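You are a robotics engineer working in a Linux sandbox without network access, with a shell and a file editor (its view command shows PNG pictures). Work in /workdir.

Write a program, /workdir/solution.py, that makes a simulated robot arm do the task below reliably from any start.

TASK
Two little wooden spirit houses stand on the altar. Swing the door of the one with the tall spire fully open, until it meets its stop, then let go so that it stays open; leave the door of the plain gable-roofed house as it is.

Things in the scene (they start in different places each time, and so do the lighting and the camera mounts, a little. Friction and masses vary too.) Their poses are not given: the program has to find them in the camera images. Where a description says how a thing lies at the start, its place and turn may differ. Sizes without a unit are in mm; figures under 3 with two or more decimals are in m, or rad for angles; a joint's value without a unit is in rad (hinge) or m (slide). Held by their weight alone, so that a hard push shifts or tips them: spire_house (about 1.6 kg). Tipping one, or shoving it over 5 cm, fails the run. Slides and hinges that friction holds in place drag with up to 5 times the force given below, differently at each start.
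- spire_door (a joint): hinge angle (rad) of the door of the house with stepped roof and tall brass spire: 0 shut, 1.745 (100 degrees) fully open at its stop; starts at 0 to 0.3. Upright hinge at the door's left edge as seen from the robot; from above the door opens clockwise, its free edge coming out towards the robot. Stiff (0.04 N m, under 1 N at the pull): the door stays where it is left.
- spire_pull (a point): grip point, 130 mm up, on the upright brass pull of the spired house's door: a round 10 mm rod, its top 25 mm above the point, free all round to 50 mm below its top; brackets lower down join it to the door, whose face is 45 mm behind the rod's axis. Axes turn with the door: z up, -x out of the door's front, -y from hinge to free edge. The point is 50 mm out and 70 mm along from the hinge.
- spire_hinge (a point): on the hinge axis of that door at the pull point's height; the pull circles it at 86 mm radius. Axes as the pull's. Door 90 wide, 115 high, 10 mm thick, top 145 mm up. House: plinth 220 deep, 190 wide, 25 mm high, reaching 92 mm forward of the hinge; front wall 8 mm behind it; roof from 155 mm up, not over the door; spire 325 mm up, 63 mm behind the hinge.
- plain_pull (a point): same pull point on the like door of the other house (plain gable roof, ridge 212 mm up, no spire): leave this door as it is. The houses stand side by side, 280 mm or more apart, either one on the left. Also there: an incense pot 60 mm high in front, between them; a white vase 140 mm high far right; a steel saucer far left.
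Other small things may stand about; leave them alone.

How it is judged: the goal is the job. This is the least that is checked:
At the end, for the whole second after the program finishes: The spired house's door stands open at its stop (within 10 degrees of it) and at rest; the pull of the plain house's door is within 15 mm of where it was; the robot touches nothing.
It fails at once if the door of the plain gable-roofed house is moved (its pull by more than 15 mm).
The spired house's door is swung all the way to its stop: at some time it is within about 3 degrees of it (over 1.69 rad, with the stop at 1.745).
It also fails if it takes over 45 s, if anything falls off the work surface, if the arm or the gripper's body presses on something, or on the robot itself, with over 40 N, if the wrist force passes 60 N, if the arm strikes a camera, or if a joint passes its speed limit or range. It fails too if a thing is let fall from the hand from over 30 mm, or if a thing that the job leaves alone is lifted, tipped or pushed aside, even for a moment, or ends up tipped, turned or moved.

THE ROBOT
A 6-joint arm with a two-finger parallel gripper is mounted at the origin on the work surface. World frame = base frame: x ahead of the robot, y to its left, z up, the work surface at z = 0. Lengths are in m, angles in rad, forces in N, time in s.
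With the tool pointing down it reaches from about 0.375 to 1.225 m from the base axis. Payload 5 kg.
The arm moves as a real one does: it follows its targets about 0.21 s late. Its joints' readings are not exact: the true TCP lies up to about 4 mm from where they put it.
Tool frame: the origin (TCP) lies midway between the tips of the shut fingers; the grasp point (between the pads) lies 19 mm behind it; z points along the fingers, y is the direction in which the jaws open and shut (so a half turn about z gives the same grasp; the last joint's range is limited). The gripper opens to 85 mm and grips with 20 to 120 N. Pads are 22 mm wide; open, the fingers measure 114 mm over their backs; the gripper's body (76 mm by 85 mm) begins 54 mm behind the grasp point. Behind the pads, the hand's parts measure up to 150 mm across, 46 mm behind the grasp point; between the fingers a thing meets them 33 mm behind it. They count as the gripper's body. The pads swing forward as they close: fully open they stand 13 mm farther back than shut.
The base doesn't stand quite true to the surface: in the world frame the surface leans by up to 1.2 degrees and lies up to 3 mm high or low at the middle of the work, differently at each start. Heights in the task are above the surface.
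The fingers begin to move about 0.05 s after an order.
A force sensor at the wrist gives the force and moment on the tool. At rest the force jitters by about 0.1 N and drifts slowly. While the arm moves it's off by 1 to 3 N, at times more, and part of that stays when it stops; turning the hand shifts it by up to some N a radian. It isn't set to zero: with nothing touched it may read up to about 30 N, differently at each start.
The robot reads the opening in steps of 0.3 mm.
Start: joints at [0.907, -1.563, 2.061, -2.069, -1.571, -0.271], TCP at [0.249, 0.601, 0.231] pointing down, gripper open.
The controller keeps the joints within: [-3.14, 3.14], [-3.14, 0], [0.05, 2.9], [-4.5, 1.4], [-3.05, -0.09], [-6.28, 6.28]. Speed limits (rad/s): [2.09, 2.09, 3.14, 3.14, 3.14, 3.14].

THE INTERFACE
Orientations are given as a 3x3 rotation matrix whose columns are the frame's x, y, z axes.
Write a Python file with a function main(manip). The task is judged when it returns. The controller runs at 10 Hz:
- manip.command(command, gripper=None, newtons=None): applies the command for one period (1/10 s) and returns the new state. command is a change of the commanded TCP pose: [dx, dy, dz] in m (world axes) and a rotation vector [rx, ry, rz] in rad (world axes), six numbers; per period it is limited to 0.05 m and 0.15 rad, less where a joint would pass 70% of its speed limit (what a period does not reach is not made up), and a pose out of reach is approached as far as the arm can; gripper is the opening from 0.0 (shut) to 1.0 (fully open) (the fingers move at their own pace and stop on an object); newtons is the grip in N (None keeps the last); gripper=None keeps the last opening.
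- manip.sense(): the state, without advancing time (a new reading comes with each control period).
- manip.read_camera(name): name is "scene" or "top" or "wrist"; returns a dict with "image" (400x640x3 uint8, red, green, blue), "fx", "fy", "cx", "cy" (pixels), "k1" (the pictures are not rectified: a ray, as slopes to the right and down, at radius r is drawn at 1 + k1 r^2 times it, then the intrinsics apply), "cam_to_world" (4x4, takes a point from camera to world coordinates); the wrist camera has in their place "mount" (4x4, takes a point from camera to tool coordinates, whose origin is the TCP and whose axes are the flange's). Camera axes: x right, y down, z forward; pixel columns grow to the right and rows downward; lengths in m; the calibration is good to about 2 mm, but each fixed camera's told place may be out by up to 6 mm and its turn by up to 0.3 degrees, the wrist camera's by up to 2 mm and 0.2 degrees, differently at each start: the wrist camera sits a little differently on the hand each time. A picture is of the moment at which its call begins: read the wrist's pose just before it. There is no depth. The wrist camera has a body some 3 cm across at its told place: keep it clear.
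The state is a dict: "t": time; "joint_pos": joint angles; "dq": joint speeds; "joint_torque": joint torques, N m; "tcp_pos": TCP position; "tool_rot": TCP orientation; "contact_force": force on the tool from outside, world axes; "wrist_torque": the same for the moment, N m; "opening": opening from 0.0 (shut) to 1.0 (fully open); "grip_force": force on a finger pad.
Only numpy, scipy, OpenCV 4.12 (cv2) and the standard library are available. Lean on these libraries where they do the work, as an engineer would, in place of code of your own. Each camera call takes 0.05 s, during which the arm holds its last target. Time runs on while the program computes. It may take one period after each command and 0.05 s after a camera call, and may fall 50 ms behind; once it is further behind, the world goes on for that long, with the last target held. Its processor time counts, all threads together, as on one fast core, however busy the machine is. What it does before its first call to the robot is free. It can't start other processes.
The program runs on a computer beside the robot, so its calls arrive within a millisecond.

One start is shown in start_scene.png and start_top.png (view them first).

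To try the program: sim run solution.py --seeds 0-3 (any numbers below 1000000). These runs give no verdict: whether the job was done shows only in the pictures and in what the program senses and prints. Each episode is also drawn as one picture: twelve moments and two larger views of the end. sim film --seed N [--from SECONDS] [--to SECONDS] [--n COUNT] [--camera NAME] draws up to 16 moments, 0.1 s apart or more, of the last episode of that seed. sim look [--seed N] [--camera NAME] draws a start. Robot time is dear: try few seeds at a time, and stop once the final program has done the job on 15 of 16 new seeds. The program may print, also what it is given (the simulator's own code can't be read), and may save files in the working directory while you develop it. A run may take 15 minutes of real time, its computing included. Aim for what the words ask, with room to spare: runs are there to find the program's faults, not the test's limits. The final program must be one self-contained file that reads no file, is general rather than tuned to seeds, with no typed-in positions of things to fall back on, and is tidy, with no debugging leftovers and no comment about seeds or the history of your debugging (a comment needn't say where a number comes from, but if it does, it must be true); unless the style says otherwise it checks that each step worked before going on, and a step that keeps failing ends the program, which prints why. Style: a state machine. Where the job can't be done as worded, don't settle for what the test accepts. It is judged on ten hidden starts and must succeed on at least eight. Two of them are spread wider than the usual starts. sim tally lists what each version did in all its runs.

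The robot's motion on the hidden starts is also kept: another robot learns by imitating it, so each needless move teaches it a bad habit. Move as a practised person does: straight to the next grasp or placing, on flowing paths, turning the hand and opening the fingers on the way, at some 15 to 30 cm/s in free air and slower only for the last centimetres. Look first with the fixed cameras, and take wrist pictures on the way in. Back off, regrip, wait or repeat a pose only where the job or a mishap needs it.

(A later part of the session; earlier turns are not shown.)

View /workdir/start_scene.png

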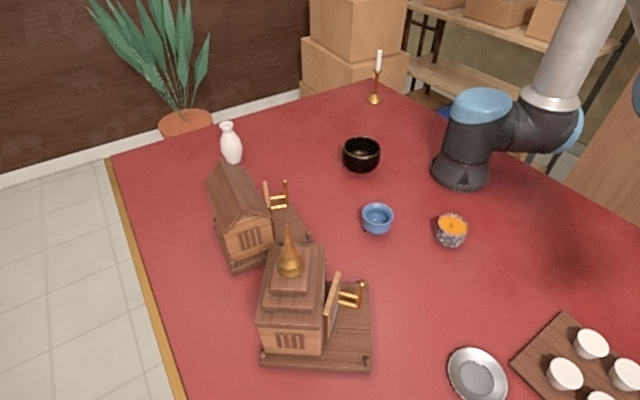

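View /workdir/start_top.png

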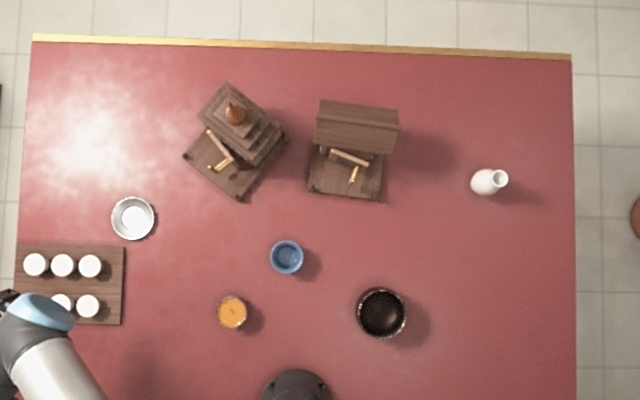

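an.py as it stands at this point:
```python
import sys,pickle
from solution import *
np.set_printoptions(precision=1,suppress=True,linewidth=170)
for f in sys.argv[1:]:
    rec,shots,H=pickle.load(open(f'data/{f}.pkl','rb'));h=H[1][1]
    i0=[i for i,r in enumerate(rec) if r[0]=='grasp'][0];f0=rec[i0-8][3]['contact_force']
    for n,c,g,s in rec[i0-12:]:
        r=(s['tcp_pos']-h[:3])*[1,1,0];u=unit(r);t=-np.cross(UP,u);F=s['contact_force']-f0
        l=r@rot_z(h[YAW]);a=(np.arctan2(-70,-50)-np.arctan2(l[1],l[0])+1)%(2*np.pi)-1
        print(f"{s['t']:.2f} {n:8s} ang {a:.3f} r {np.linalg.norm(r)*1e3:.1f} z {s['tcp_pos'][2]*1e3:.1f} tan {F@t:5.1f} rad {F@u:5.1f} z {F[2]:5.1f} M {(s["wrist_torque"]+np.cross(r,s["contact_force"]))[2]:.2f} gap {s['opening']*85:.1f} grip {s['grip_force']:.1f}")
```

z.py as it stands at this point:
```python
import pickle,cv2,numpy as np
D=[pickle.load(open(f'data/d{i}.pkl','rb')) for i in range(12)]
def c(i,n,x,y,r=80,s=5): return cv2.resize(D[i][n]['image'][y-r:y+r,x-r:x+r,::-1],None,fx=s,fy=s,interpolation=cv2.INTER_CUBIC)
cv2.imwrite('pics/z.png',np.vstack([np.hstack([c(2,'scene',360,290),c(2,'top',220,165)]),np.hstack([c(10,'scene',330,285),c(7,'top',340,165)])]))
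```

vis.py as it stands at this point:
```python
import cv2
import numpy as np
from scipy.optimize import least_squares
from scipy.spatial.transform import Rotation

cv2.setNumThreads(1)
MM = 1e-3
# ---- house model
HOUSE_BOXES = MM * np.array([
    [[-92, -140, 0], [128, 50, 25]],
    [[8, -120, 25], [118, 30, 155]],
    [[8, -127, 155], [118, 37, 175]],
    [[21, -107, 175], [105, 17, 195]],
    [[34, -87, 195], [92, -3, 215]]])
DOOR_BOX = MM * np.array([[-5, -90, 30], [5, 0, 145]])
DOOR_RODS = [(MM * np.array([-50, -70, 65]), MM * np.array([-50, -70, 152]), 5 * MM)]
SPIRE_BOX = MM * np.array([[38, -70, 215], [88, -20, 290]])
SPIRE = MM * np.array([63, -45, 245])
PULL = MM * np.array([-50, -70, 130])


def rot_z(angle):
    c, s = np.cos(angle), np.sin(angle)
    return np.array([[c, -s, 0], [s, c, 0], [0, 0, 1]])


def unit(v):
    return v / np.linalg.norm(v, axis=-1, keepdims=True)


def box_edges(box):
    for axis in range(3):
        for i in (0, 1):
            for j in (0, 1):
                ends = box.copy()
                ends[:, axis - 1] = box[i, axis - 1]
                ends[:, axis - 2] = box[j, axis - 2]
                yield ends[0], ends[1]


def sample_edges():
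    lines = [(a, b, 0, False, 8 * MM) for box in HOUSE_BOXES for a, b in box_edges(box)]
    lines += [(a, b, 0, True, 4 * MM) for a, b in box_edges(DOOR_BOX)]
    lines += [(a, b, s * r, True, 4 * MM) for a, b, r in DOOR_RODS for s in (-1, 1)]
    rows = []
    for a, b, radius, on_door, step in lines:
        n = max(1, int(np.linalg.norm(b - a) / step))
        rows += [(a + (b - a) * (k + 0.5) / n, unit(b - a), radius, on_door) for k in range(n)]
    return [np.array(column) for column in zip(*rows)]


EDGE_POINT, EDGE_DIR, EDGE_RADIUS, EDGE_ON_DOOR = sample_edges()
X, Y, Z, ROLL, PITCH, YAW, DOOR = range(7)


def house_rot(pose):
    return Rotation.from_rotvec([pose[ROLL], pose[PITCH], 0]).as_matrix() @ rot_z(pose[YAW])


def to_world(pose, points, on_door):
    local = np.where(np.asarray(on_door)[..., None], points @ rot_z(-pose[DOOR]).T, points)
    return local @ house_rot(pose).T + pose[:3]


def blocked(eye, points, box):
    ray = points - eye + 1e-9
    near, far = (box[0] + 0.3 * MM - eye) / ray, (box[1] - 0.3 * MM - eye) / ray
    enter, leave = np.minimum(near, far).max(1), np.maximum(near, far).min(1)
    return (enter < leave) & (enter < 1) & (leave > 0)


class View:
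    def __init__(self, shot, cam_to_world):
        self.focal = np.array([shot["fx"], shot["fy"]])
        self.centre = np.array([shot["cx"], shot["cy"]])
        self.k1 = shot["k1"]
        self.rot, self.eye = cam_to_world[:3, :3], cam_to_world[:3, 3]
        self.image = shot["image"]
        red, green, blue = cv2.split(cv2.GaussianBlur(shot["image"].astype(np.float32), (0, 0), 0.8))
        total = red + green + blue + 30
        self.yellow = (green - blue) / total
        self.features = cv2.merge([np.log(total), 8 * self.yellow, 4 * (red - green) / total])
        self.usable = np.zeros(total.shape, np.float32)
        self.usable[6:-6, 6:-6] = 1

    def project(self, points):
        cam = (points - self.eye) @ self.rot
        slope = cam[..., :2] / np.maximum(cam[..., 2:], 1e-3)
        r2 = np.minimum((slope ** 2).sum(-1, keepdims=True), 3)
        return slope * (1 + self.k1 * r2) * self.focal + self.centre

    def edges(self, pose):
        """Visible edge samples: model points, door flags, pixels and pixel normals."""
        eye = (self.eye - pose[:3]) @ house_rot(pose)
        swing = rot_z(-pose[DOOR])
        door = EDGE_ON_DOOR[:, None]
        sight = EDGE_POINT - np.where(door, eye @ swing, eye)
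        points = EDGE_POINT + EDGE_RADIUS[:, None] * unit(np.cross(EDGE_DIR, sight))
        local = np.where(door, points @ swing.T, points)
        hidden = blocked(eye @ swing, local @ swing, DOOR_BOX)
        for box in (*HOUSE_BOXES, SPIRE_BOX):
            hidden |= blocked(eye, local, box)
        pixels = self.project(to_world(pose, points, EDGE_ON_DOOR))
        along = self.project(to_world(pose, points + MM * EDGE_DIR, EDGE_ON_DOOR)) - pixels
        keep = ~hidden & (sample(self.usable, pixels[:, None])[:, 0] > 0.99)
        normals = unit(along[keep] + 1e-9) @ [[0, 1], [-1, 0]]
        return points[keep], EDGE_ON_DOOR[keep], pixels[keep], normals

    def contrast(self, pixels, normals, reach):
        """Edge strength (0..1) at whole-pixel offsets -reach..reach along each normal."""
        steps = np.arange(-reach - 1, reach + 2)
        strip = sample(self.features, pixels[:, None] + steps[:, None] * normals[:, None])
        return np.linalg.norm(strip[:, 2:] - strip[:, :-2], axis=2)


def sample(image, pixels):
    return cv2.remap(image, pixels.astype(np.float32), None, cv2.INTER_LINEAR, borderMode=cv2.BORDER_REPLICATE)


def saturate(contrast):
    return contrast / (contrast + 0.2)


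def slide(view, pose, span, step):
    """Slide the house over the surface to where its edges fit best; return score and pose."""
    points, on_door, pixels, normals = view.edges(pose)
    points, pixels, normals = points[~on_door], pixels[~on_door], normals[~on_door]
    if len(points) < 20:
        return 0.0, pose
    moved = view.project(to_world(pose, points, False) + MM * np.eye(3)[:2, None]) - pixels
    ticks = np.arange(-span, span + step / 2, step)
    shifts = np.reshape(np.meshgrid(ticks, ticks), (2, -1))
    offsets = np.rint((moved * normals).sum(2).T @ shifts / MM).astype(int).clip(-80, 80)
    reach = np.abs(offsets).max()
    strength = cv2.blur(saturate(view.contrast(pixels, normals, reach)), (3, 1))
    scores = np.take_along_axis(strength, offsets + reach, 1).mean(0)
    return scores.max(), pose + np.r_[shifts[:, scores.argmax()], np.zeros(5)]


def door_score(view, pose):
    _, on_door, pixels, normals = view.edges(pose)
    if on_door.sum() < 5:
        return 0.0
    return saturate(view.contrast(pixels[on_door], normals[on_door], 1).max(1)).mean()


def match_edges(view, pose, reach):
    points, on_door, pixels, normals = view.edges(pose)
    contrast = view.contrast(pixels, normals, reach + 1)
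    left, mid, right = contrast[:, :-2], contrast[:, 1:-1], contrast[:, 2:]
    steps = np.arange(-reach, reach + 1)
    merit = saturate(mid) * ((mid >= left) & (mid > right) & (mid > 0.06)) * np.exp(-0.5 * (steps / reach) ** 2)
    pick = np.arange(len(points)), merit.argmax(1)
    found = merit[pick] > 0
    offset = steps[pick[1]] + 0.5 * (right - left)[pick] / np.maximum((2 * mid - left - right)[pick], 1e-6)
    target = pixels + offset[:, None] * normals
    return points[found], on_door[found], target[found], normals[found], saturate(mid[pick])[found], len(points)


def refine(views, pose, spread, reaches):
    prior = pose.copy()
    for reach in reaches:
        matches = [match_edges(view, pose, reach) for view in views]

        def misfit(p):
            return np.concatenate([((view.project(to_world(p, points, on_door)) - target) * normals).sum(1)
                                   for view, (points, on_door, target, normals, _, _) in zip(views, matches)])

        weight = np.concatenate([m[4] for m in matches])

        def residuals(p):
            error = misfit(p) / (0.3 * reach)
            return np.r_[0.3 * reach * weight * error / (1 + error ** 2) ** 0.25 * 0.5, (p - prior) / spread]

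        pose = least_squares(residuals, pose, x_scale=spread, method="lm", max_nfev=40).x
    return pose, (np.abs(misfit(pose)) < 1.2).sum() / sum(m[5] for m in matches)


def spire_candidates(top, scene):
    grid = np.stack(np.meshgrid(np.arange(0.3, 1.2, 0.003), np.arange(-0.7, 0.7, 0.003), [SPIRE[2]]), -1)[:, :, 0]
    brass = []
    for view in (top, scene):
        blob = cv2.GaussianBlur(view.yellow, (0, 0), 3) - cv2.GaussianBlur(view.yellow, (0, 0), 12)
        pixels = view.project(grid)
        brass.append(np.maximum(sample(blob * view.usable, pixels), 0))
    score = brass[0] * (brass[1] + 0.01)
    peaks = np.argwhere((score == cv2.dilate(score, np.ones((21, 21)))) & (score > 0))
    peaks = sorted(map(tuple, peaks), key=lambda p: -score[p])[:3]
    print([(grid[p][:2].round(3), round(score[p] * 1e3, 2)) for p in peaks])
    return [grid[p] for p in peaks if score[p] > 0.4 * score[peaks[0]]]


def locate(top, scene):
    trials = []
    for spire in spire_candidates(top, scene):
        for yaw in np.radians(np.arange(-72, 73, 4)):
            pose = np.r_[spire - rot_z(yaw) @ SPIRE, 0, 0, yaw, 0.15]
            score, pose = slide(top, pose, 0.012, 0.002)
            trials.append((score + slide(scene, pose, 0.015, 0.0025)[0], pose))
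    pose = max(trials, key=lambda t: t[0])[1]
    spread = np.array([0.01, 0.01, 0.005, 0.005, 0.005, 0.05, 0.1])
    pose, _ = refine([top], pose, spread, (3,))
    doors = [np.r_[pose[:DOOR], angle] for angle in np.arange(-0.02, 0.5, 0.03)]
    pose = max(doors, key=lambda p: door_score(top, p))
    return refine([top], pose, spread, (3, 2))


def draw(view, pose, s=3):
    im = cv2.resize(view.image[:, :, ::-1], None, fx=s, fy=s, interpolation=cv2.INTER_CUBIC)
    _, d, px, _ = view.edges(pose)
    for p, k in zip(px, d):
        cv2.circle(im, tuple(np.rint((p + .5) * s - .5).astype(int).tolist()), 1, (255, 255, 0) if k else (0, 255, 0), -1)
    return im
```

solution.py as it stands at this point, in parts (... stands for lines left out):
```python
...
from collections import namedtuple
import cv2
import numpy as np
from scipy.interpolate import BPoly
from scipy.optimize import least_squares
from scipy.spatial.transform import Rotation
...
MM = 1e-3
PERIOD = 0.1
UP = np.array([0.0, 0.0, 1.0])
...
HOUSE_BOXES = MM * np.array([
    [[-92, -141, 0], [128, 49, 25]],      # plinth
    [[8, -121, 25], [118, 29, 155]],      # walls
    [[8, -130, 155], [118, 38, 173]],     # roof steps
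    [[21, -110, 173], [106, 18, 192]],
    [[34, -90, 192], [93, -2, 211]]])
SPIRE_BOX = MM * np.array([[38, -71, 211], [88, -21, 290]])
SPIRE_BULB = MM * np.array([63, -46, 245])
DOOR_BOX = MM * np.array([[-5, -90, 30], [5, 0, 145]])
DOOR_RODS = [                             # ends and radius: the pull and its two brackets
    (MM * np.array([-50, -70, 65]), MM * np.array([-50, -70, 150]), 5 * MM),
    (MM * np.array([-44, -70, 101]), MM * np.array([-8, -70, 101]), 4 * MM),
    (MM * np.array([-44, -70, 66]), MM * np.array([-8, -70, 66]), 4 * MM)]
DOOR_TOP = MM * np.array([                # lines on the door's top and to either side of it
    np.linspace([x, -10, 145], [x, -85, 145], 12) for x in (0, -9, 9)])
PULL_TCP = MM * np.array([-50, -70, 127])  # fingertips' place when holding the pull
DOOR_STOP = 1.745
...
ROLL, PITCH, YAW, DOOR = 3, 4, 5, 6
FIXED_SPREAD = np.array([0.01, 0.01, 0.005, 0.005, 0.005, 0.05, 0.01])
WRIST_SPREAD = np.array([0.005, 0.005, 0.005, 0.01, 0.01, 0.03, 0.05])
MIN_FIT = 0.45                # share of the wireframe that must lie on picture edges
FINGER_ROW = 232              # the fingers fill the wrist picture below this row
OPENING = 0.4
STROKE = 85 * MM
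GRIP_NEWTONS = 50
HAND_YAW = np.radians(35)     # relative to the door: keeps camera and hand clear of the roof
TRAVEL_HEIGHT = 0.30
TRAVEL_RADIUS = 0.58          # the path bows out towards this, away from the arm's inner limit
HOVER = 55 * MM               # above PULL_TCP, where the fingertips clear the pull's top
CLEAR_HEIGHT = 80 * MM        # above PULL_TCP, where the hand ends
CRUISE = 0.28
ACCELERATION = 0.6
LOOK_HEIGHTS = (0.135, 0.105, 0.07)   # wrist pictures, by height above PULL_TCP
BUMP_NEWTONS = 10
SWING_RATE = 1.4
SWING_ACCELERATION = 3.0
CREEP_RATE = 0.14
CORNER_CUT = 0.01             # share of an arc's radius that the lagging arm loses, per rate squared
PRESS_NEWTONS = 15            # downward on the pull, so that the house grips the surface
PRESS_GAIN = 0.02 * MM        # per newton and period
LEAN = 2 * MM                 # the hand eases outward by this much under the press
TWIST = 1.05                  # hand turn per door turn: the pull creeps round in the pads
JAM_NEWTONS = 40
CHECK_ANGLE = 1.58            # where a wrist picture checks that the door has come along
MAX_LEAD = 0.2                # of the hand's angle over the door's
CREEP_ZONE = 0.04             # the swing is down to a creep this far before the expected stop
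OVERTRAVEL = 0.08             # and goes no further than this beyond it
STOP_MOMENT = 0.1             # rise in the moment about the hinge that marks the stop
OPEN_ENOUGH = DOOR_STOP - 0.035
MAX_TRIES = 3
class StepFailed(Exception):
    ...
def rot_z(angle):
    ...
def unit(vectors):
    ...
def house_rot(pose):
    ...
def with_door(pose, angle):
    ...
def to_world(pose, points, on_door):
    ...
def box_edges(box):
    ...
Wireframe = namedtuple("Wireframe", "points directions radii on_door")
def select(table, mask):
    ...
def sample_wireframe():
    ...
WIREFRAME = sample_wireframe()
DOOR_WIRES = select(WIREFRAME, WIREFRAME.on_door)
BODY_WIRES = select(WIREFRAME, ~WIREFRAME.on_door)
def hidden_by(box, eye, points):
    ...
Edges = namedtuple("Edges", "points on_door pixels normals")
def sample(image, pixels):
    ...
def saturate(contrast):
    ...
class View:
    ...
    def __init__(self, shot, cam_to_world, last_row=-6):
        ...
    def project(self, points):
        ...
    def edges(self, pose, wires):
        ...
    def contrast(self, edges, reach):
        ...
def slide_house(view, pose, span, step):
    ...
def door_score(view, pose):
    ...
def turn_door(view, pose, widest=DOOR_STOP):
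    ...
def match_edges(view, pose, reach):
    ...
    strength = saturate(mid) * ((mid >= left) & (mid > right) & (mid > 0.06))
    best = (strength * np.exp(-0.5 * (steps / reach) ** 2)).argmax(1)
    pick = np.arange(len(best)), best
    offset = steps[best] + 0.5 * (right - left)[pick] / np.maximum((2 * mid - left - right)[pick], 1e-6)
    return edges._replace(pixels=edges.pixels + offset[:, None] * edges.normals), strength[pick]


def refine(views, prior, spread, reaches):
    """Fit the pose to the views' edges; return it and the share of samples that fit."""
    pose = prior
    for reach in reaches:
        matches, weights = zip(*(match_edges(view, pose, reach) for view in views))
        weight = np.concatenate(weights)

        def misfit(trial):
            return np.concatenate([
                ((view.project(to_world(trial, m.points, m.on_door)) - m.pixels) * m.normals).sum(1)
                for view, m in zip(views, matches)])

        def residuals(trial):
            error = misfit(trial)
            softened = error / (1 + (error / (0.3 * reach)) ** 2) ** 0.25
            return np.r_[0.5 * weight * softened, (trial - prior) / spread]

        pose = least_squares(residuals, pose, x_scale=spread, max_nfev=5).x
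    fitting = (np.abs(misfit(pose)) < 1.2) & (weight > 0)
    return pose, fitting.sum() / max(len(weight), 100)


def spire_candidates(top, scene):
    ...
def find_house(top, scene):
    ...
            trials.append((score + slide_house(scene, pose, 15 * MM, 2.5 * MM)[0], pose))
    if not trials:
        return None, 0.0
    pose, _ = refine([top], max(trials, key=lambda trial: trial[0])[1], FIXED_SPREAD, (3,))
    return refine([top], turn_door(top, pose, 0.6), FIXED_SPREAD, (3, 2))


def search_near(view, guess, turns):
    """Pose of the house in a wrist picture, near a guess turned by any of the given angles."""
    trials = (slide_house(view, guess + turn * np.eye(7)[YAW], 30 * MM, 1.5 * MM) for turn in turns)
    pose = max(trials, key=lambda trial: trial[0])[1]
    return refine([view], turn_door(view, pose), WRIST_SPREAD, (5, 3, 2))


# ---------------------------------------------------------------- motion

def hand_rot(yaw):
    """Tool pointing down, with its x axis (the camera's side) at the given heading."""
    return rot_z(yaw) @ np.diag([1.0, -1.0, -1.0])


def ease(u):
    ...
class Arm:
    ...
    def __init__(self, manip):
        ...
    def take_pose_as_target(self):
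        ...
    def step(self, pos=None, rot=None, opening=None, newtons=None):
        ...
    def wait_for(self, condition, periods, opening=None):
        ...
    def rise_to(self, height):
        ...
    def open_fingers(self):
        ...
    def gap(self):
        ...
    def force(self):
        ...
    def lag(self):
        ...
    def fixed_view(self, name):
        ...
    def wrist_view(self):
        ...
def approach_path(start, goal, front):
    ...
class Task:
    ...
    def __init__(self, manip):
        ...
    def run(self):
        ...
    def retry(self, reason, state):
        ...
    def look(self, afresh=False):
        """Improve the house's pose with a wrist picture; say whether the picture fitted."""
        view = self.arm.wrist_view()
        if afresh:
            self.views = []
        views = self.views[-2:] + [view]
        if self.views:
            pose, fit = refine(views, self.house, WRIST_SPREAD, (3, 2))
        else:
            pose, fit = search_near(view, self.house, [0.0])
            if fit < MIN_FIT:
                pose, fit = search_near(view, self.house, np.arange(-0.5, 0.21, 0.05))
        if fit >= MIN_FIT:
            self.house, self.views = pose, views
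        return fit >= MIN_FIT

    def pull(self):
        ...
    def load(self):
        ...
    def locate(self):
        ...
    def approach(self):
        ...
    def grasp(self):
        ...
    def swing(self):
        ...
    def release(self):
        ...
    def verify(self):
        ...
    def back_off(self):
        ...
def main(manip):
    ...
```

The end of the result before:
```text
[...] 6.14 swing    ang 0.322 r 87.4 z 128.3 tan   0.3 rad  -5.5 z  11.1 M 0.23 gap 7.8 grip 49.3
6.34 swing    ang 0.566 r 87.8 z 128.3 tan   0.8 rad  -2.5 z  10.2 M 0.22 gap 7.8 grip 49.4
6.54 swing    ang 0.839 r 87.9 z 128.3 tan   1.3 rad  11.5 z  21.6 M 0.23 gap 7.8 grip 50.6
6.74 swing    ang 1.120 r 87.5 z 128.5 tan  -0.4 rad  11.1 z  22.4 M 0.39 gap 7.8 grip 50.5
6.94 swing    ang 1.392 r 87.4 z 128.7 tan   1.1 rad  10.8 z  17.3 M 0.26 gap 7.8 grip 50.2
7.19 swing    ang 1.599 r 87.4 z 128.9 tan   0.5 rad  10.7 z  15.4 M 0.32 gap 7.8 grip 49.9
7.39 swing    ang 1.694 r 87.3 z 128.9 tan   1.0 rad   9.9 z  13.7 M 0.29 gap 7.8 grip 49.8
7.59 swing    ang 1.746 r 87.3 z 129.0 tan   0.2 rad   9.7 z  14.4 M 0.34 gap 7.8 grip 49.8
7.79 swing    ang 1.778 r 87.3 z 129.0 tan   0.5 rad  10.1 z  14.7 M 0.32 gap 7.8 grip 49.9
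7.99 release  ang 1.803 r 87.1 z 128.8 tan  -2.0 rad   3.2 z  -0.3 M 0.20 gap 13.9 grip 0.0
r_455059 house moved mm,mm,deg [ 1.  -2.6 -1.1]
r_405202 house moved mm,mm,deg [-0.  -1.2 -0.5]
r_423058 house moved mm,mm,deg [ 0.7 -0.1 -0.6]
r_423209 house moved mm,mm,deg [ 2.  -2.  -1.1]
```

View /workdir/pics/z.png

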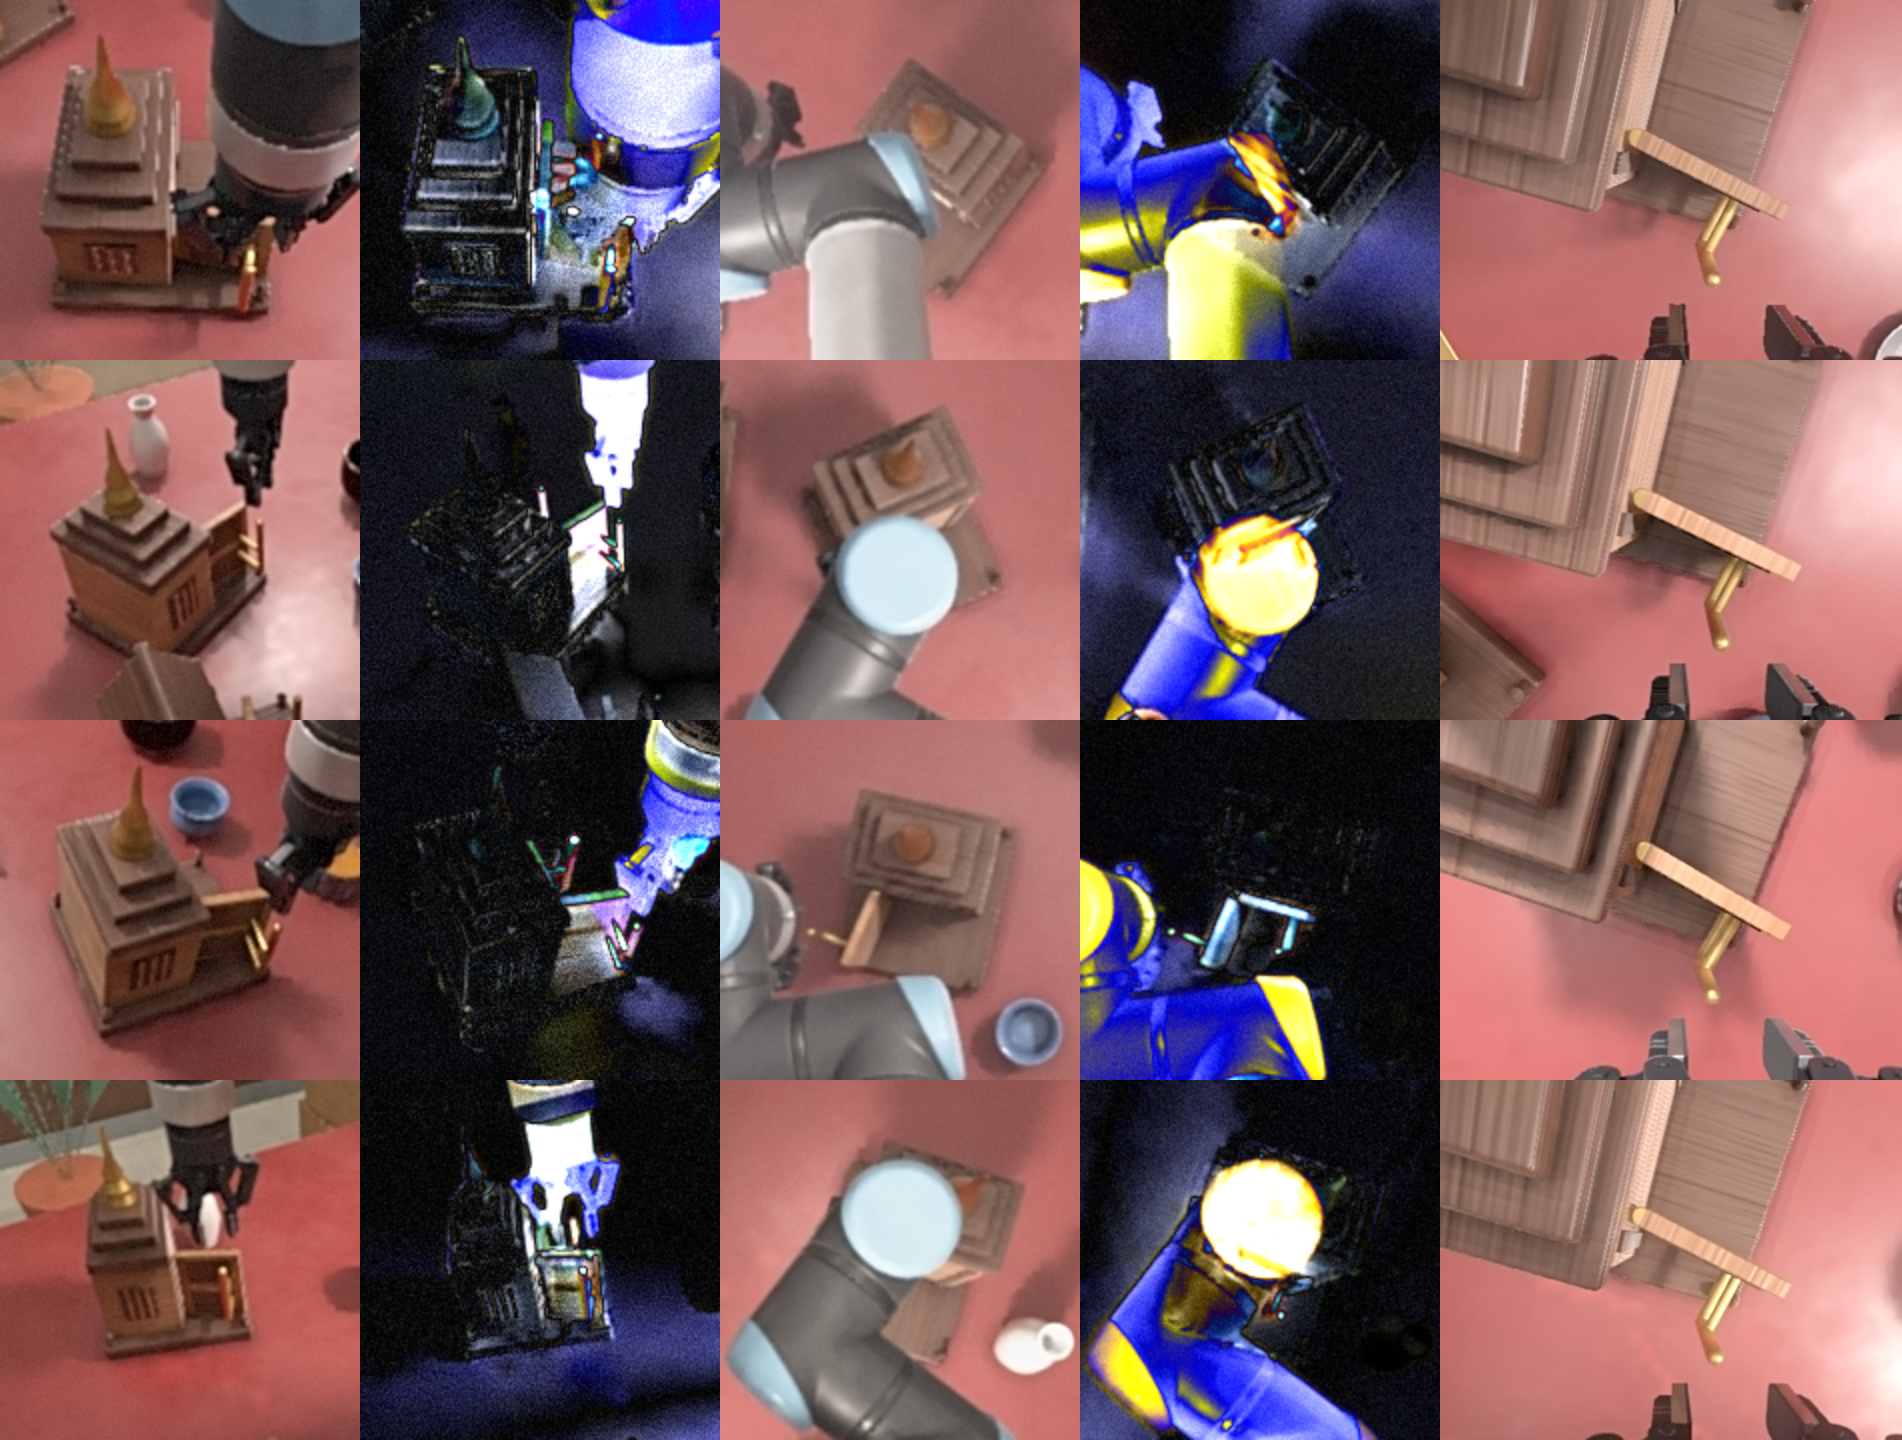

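```bash
cd /workdir; cat > t5.py <<'E'
import sys,pickle,time,importlib,glob
import solution as S
from solution import *
np.set_printoptions(precision=4,suppress=True,linewidth=200)
class M:
    def __init__(s,shots): s.w=[x for x in shots if x[0]=='wrist'];s.i=0
    def sense(s): return s.w[s.i][1]
    def read_camera(s,n): s.i+=1;return s.w[s.i-1][2]
def draw(img,view,pose,s=2):
    im=cv2.resize(img[:,:,::-1],None,fx=s,fy=s,interpolation=cv2.INTER_CUBIC)
    e=view.edges(pose,WIREFRAME)
    for p,k in zip(e.pixels,e.on_door): cv2.circle(im,tuple(np.rint((p+.5)*s-.5).astype(int).tolist()),1,(255,255,0) if k else (0,255,0),-1)
    return im[:500,250:1150]
_r=S.refine;last=[None]
def rf(v,p,s,r):
    o=_r(v,p,s,r);last[0]=(v[-1],*o);return o
S.refine=rf
out=[]
for f in sys.argv[1:]:
    rec,shots,H=pickle.load(open(f'data/{f}.pkl','rb'));m=M(shots);T=Task(m);T.house=H[0][1];print(f);row=[]
    for k in range(5):
        t=time.process_time();T.look(afresh=k>2);v,p,fit=last[0];print('  ',p,round(fit,2),round(time.process_time()-t,3))
        row.append(draw(m.w[k][2]['image'],v,p))
    out+=[np.hstack([row[0],row[2]]),np.hstack(row[3:])]
cv2.imwrite('pics/z.png',np.vstack(out[:4]))
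E
python3 t5.py r_405202 r_455059
```

View /workdir/pics/z.png

```text
r_405202
   [ 0.6213 -0.1224 -0.0039  0.0035 -0.0142  0.4226  0.0509] 0.56 0.206
   [ 0.6223 -0.1228 -0.0052  0.0032 -0.0209  0.4242  0.0467] 0.56 0.081
   [ 0.6232 -0.1232 -0.0053  0.0033 -0.0292  0.4296  0.046 ] 0.57 0.11
   [ 0.6233 -0.1145 -0.006   0.0025 -0.032   0.4269  1.3064] 0.32 0.217
   [ 0.6223 -0.1203  0.0023  0.0003 -0.0268  0.4375  1.7139] 0.55 0.045
r_455059
   [ 0.6705  0.2306 -0.0024 -0.0026 -0.0006 -0.6555  0.021 ] 0.6 0.046
   [ 0.6702  0.2315 -0.0023 -0.0007  0.0011 -0.6469  0.0347] 0.52 0.018
   [ 0.6703  0.2322 -0.0026 -0.001   0.0048 -0.6455  0.0453] 0.55 0.026
   [ 0.6756  0.2335 -0.0019  0.0012  0.0034 -0.6387  1.404 ] 0.65 0.046
   [ 0.6728  0.2335  0.0011 -0.0016  0.0094 -0.6484  1.7583] 0.72 0.047
```

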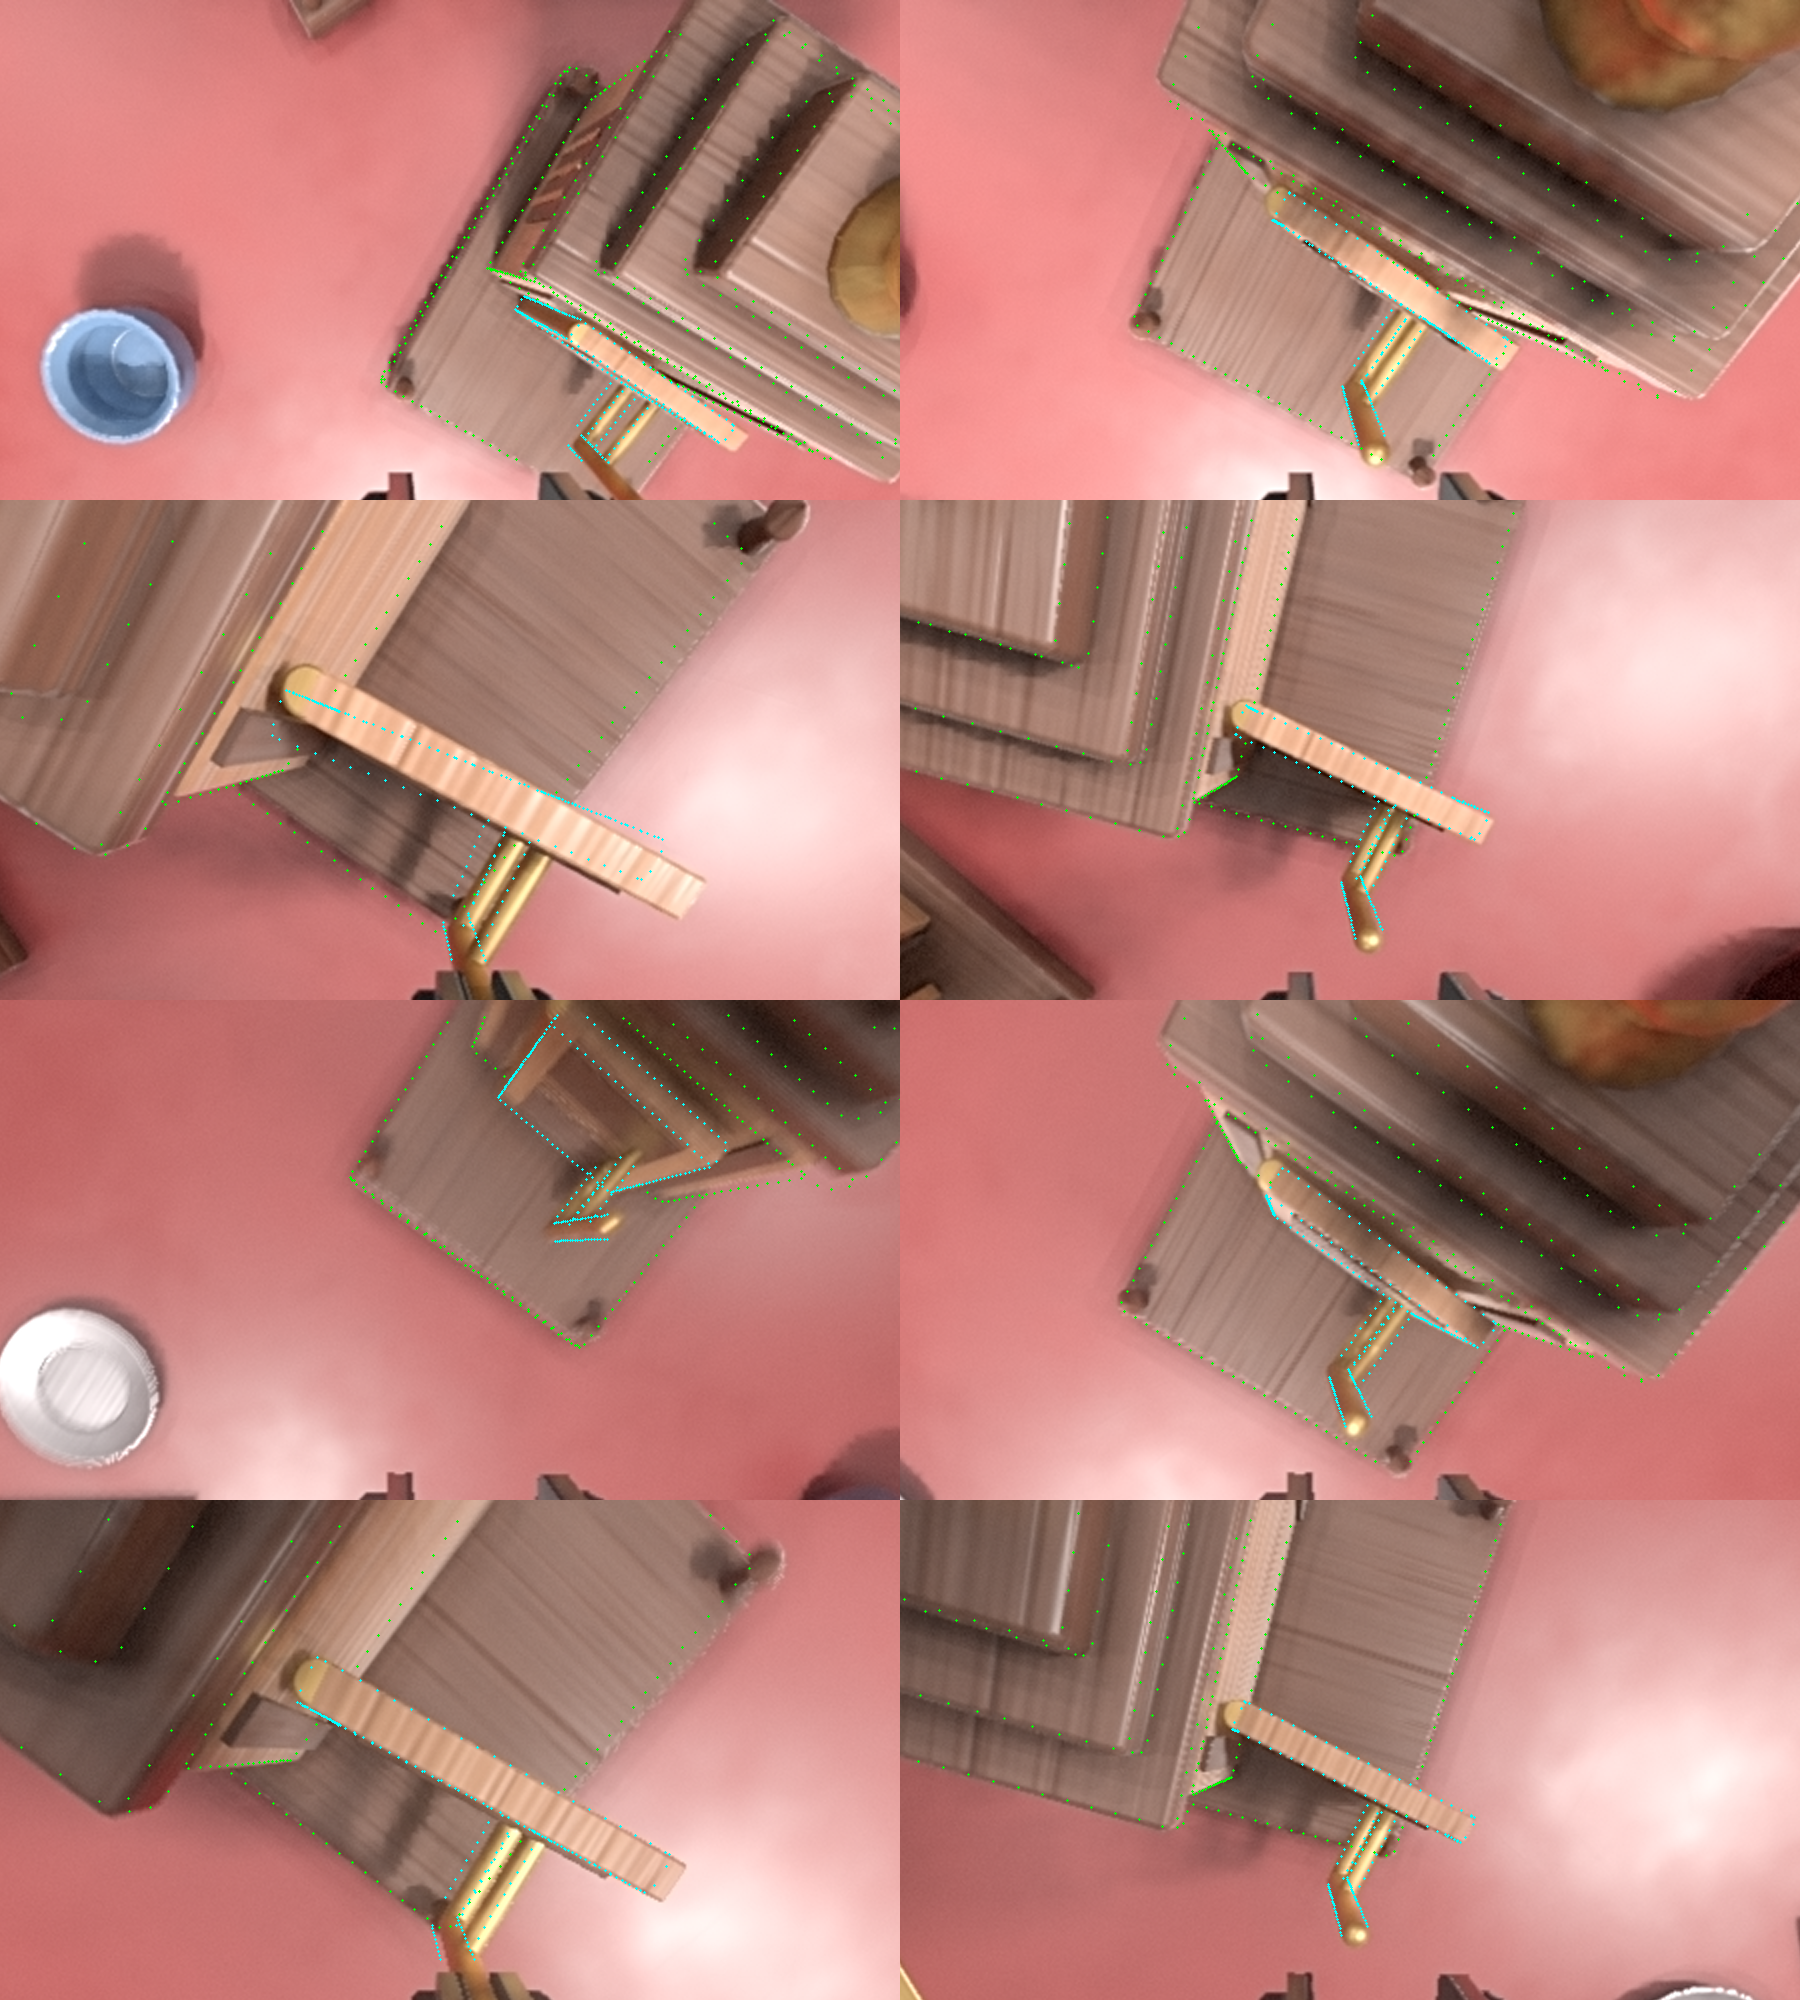

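```bash
cd /workdir; cp solution.py old.py; python3 - <<'E'
s=open('solution.py').read()
def rep(a,b):
    global s
    assert s.count(a)==1,a
    s=s.replace(a,b)
def between(a,b,new):
    global s
    i=s.index(a);j=s.index(b,i);s=s[:i]+new+s[j:]
rep('''def refine(views, prior, spread, reaches):
    """Fit the pose to the views' edges; return it and the share of samples that fit."""
    pose = prior
''','''def refine(views, pose, spread, reaches):
    """Fit the pose to the views' edges; return it and the share of samples that fit."""
    prior = pose.copy()
    prior[[ROLL, PITCH]] = 0
''')
between("def search_near","# ---------------------------------------------------------------- motion",'''def search_near(view, guess, turns):
    """Pose of the house in a wrist picture, near a guess turned by any of the given angles."""
    trials = (slide_house(view, guess + [0, 0, lift, 0, 0, turn, 0], 27 * MM, 1.5 * MM)
              for turn in turns for lift in LIFTS)
    pose = max(trials, key=lambda trial: trial[0])[1]
    return refine([view], turn_door(view, pose), WRIST_SPREAD, WIDE)


''')
rep("refine(views, self.house, WRIST_SPREAD, (3, 2))","refine(views, self.house, WRIST_SPREAD, NARROW)")
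rep("MIN_FIT =","LIFTS=(0,)\nWIDE=(5,3,2)\nNARROW=(3,2)\nMIN_FIT =")
open('solution.py','w').write(s)
E
cat > bench.py <<'E'
import sys,pickle,time,glob
import solution as S
from solution import *
exec(sys.argv[1],S.__dict__)
np.set_printoptions(precision=3,suppress=True,linewidth=200)
class M:
    def __init__(s,shots): s.w=[x for x in shots if x[0]=='wrist'];s.i=0
    def sense(s): return s.w[s.i][1]
    def read_camera(s,n): s.i+=1;return s.w[s.i-1][2]
rng=np.random.default_rng(0);A=[];TT=[]
for f in sorted(glob.glob('data/r_*.pkl')):
    rec,shots,H=pickle.load(open(f,'rb'))
    if len(M(shots).w)!=5: continue
    R=[]
    for k in range(6):
        m=M(shots);T=Task(m);T.house=H[0][1]+rng.normal(size=7)*[.003,.003,.003,0,0,.01,.03];r=[];fits=[]
        _r=S.refine
        def rf(*a):
            o=_r(*a);fits.append(o[1]);return o
        S.refine=rf
        ts=[]
        for j in range(5):
            t=time.process_time();T.look(afresh=j>2);ts.append(time.process_time()-t)
            if j==2:r+=list(T.pull()*1e3)+[T.house[YAW]*100,T.house[DOOR]*100]
            if j>2:r+=[T.house[DOOR]*100]
            r2=fits[-1]
            if j>=2: r.append(r2)
        S.refine=_r;R.append(r);TT.append(ts)
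    R=np.array(R);sd=R[:,[0,1,2,3,4,6,8]].std(0);mf=R[:,[5,7,9]].min(0);A.append(np.r_[sd,R[:,[5,7,9]].mean(0)])
    if len(sys.argv)>2:print(f,sd,mf,R[:,8].mean().round(1))
print(sys.argv[1],'\n  ',np.mean(A,0),np.median(TT,0))
E
export OMP_NUM_THREADS=1 OPENBLAS_NUM_THREADS=1
python3 bench.py "pass" v > b0 & python3 bench.py "WIDE=(10,7,4,3,2);NARROW=(6,4,2)" v >b1 & python3 bench.py "LIFTS=(-.006,0,.006);WIDE=(10,7,4,3,2);NARROW=(6,4,2)" v >b2 & python3 bench.py "LIFTS=(-.006,0,.006);WIDE=(10,7,4,3,2);NARROW=(6,4,2);saturate=lambda c:c/(c+.5)*1.6" v > b3; wait; cat b0 b1 b2 b3
```

```text
data/r_405202.pkl [ 0.092  0.213  2.069  0.187  0.071 65.404  2.664] [0.525 0.351 0.493] 172.7
data/r_411137.pkl [0.04  0.065 0.498 0.14  0.092 0.346 0.145] [0.682 0.691 0.753] 174.9
data/r_413241.pkl [0.097 0.11  0.63  0.022 0.117 0.065 0.042] [0.663 0.705 0.697] 175.7
data/r_423058.pkl [0.001 0.003 0.007 0.002 0.003 0.016 0.022] [0.699 0.8   0.742] 174.5
data/r_423209.pkl [0.299 0.51  0.633 0.144 0.285 0.038 0.012] [0.619 0.753 0.811] 175.6
data/r_424557.pkl [0.085 0.239 0.287 0.166 0.095 0.242 0.016] [0.682 0.643 0.775] 175.5
data/r_454924.pkl [0.048 0.067 0.475 0.113 0.134 0.262 0.018] [0.742 0.735 0.775] 173.5
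data/r_455059.pkl [0.198 0.252 0.948 0.452 0.82  0.502 0.274] [0.548 0.645 0.709] 175.6
pass 
   [0.107 0.182 0.693 0.153 0.202 8.359 0.399 0.663 0.698 0.737] [0.05  0.02  0.028 0.045 0.047]
data/r_405202.pkl [ 0.384  0.695  5.237  0.103  0.052 51.348  0.26 ] [0.538 0.414 0.718] 176.0
data/r_411137.pkl [0.007 0.014 0.093 0.02  0.023 0.028 0.014] [0.663 0.733 0.714] 174.7
data/r_413241.pkl [0.005 0.007 0.006 0.007 0.005 0.029 0.013] [0.707 0.71  0.744] 175.4
data/r_423058.pkl [0.001 0.003 0.007 0.003 0.003 0.01  0.028] [0.698 0.813 0.739] 174.5
data/r_423209.pkl [0.038 0.04  0.045 0.039 0.011 0.009 0.014] [0.673 0.763 0.814] 175.6
data/r_424557.pkl [0.005 0.025 0.067 0.023 0.012 0.016 0.005] [0.676 0.684 0.772] 175.5
data/r_454924.pkl [0.002 0.02  0.046 0.068 0.064 0.033 0.013] [0.718 0.709 0.772] 173.5
data/r_455059.pkl [0.249 0.234 0.959 0.402 0.727 0.259 0.041] [0.554 0.718 0.719] 175.2
WIDE=(10,7,4,3,2);NARROW=(6,4,2) 
   [0.086 0.13  0.807 0.083 0.112 6.467 0.049 0.666 0.727 0.756] [0.058 0.028 0.039 0.053 0.055]
data/r_405202.pkl [0.436 0.552 6.967 0.046 0.08  0.162 0.14 ] [0.542 0.553 0.748] 176.3
data/r_411137.pkl [0.002 0.012 0.043 0.029 0.024 0.042 0.006] [0.662 0.712 0.714] 175.0
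data/r_413241.pkl [0.004 0.005 0.003 0.003 0.005 0.028 0.012] [0.705 0.688 0.742] 175.4
data/r_423058.pkl [0.001 0.003 0.008 0.002 0.003 0.016 0.016] [0.698 0.777 0.739] 174.5
data/r_423209.pkl [0.004 0.01  0.029 0.009 0.011 0.005 0.009] [0.674 0.763 0.814] 175.6
data/r_424557.pkl [0.004 0.012 0.033 0.015 0.012 0.011 0.014] [0.676 0.678 0.772] 175.5
data/r_454924.pkl [0.045 0.023 0.422 0.13  0.123 0.051 0.1  ] [0.717 0.735 0.774] 173.7
data/r_455059.pkl [0.13  0.169 0.779 0.499 0.803 0.347 0.215] [0.554 0.728 0.713] 175.5
LIFTS=(-.006,0,.006);WIDE=(10,7,4,3,2);NARROW=(6,4,2) 
   [0.078 0.098 1.035 0.092 0.132 0.083 0.064 0.666 0.731 0.757] [0.068 0.028 0.04  0.058 0.061]
data/r_405202.pkl [0.289 0.145 6.263 0.11  0.325 0.652 0.178] [0.542 0.523 0.743] 176.4
data/r_411137.pkl [0.024 0.004 0.28  0.105 0.118 0.056 0.031] [0.645 0.7   0.702] 175.3
data/r_413241.pkl [0.005 0.007 0.008 0.006 0.009 0.023 0.011] [0.697 0.676 0.724] 175.7
data/r_423058.pkl [0.001 0.003 0.009 0.003 0.003 0.01  0.131] [0.678 0.774 0.734] 174.4
data/r_423209.pkl [0.897 3.35  4.499 1.964 2.985 0.359 0.214] [0.427 0.719 0.805] 175.5
data/r_424557.pkl [0.004 0.009 0.012 0.009 0.007 0.01  0.012] [0.654 0.671 0.772] 175.5
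data/r_454924.pkl [0.001 0.021 0.055 0.074 0.067 0.491 0.016] [0.653 0.683 0.765] 173.4
data/r_455059.pkl [0.113 0.142 0.784 0.676 0.979 0.477 0.267] [0.547 0.689 0.704] 175.4
LIFTS=(-.006,0,.006);WIDE=(10,7,4,3,2);NARROW=(6,4,2);saturate=lambda c:c/(c+.5)*1.6 
   [0.167 0.46  1.489 0.368 0.561 0.26  0.108 0.637 0.713 0.748] [0.068 0.028 0.04  0.057 0.061]
```

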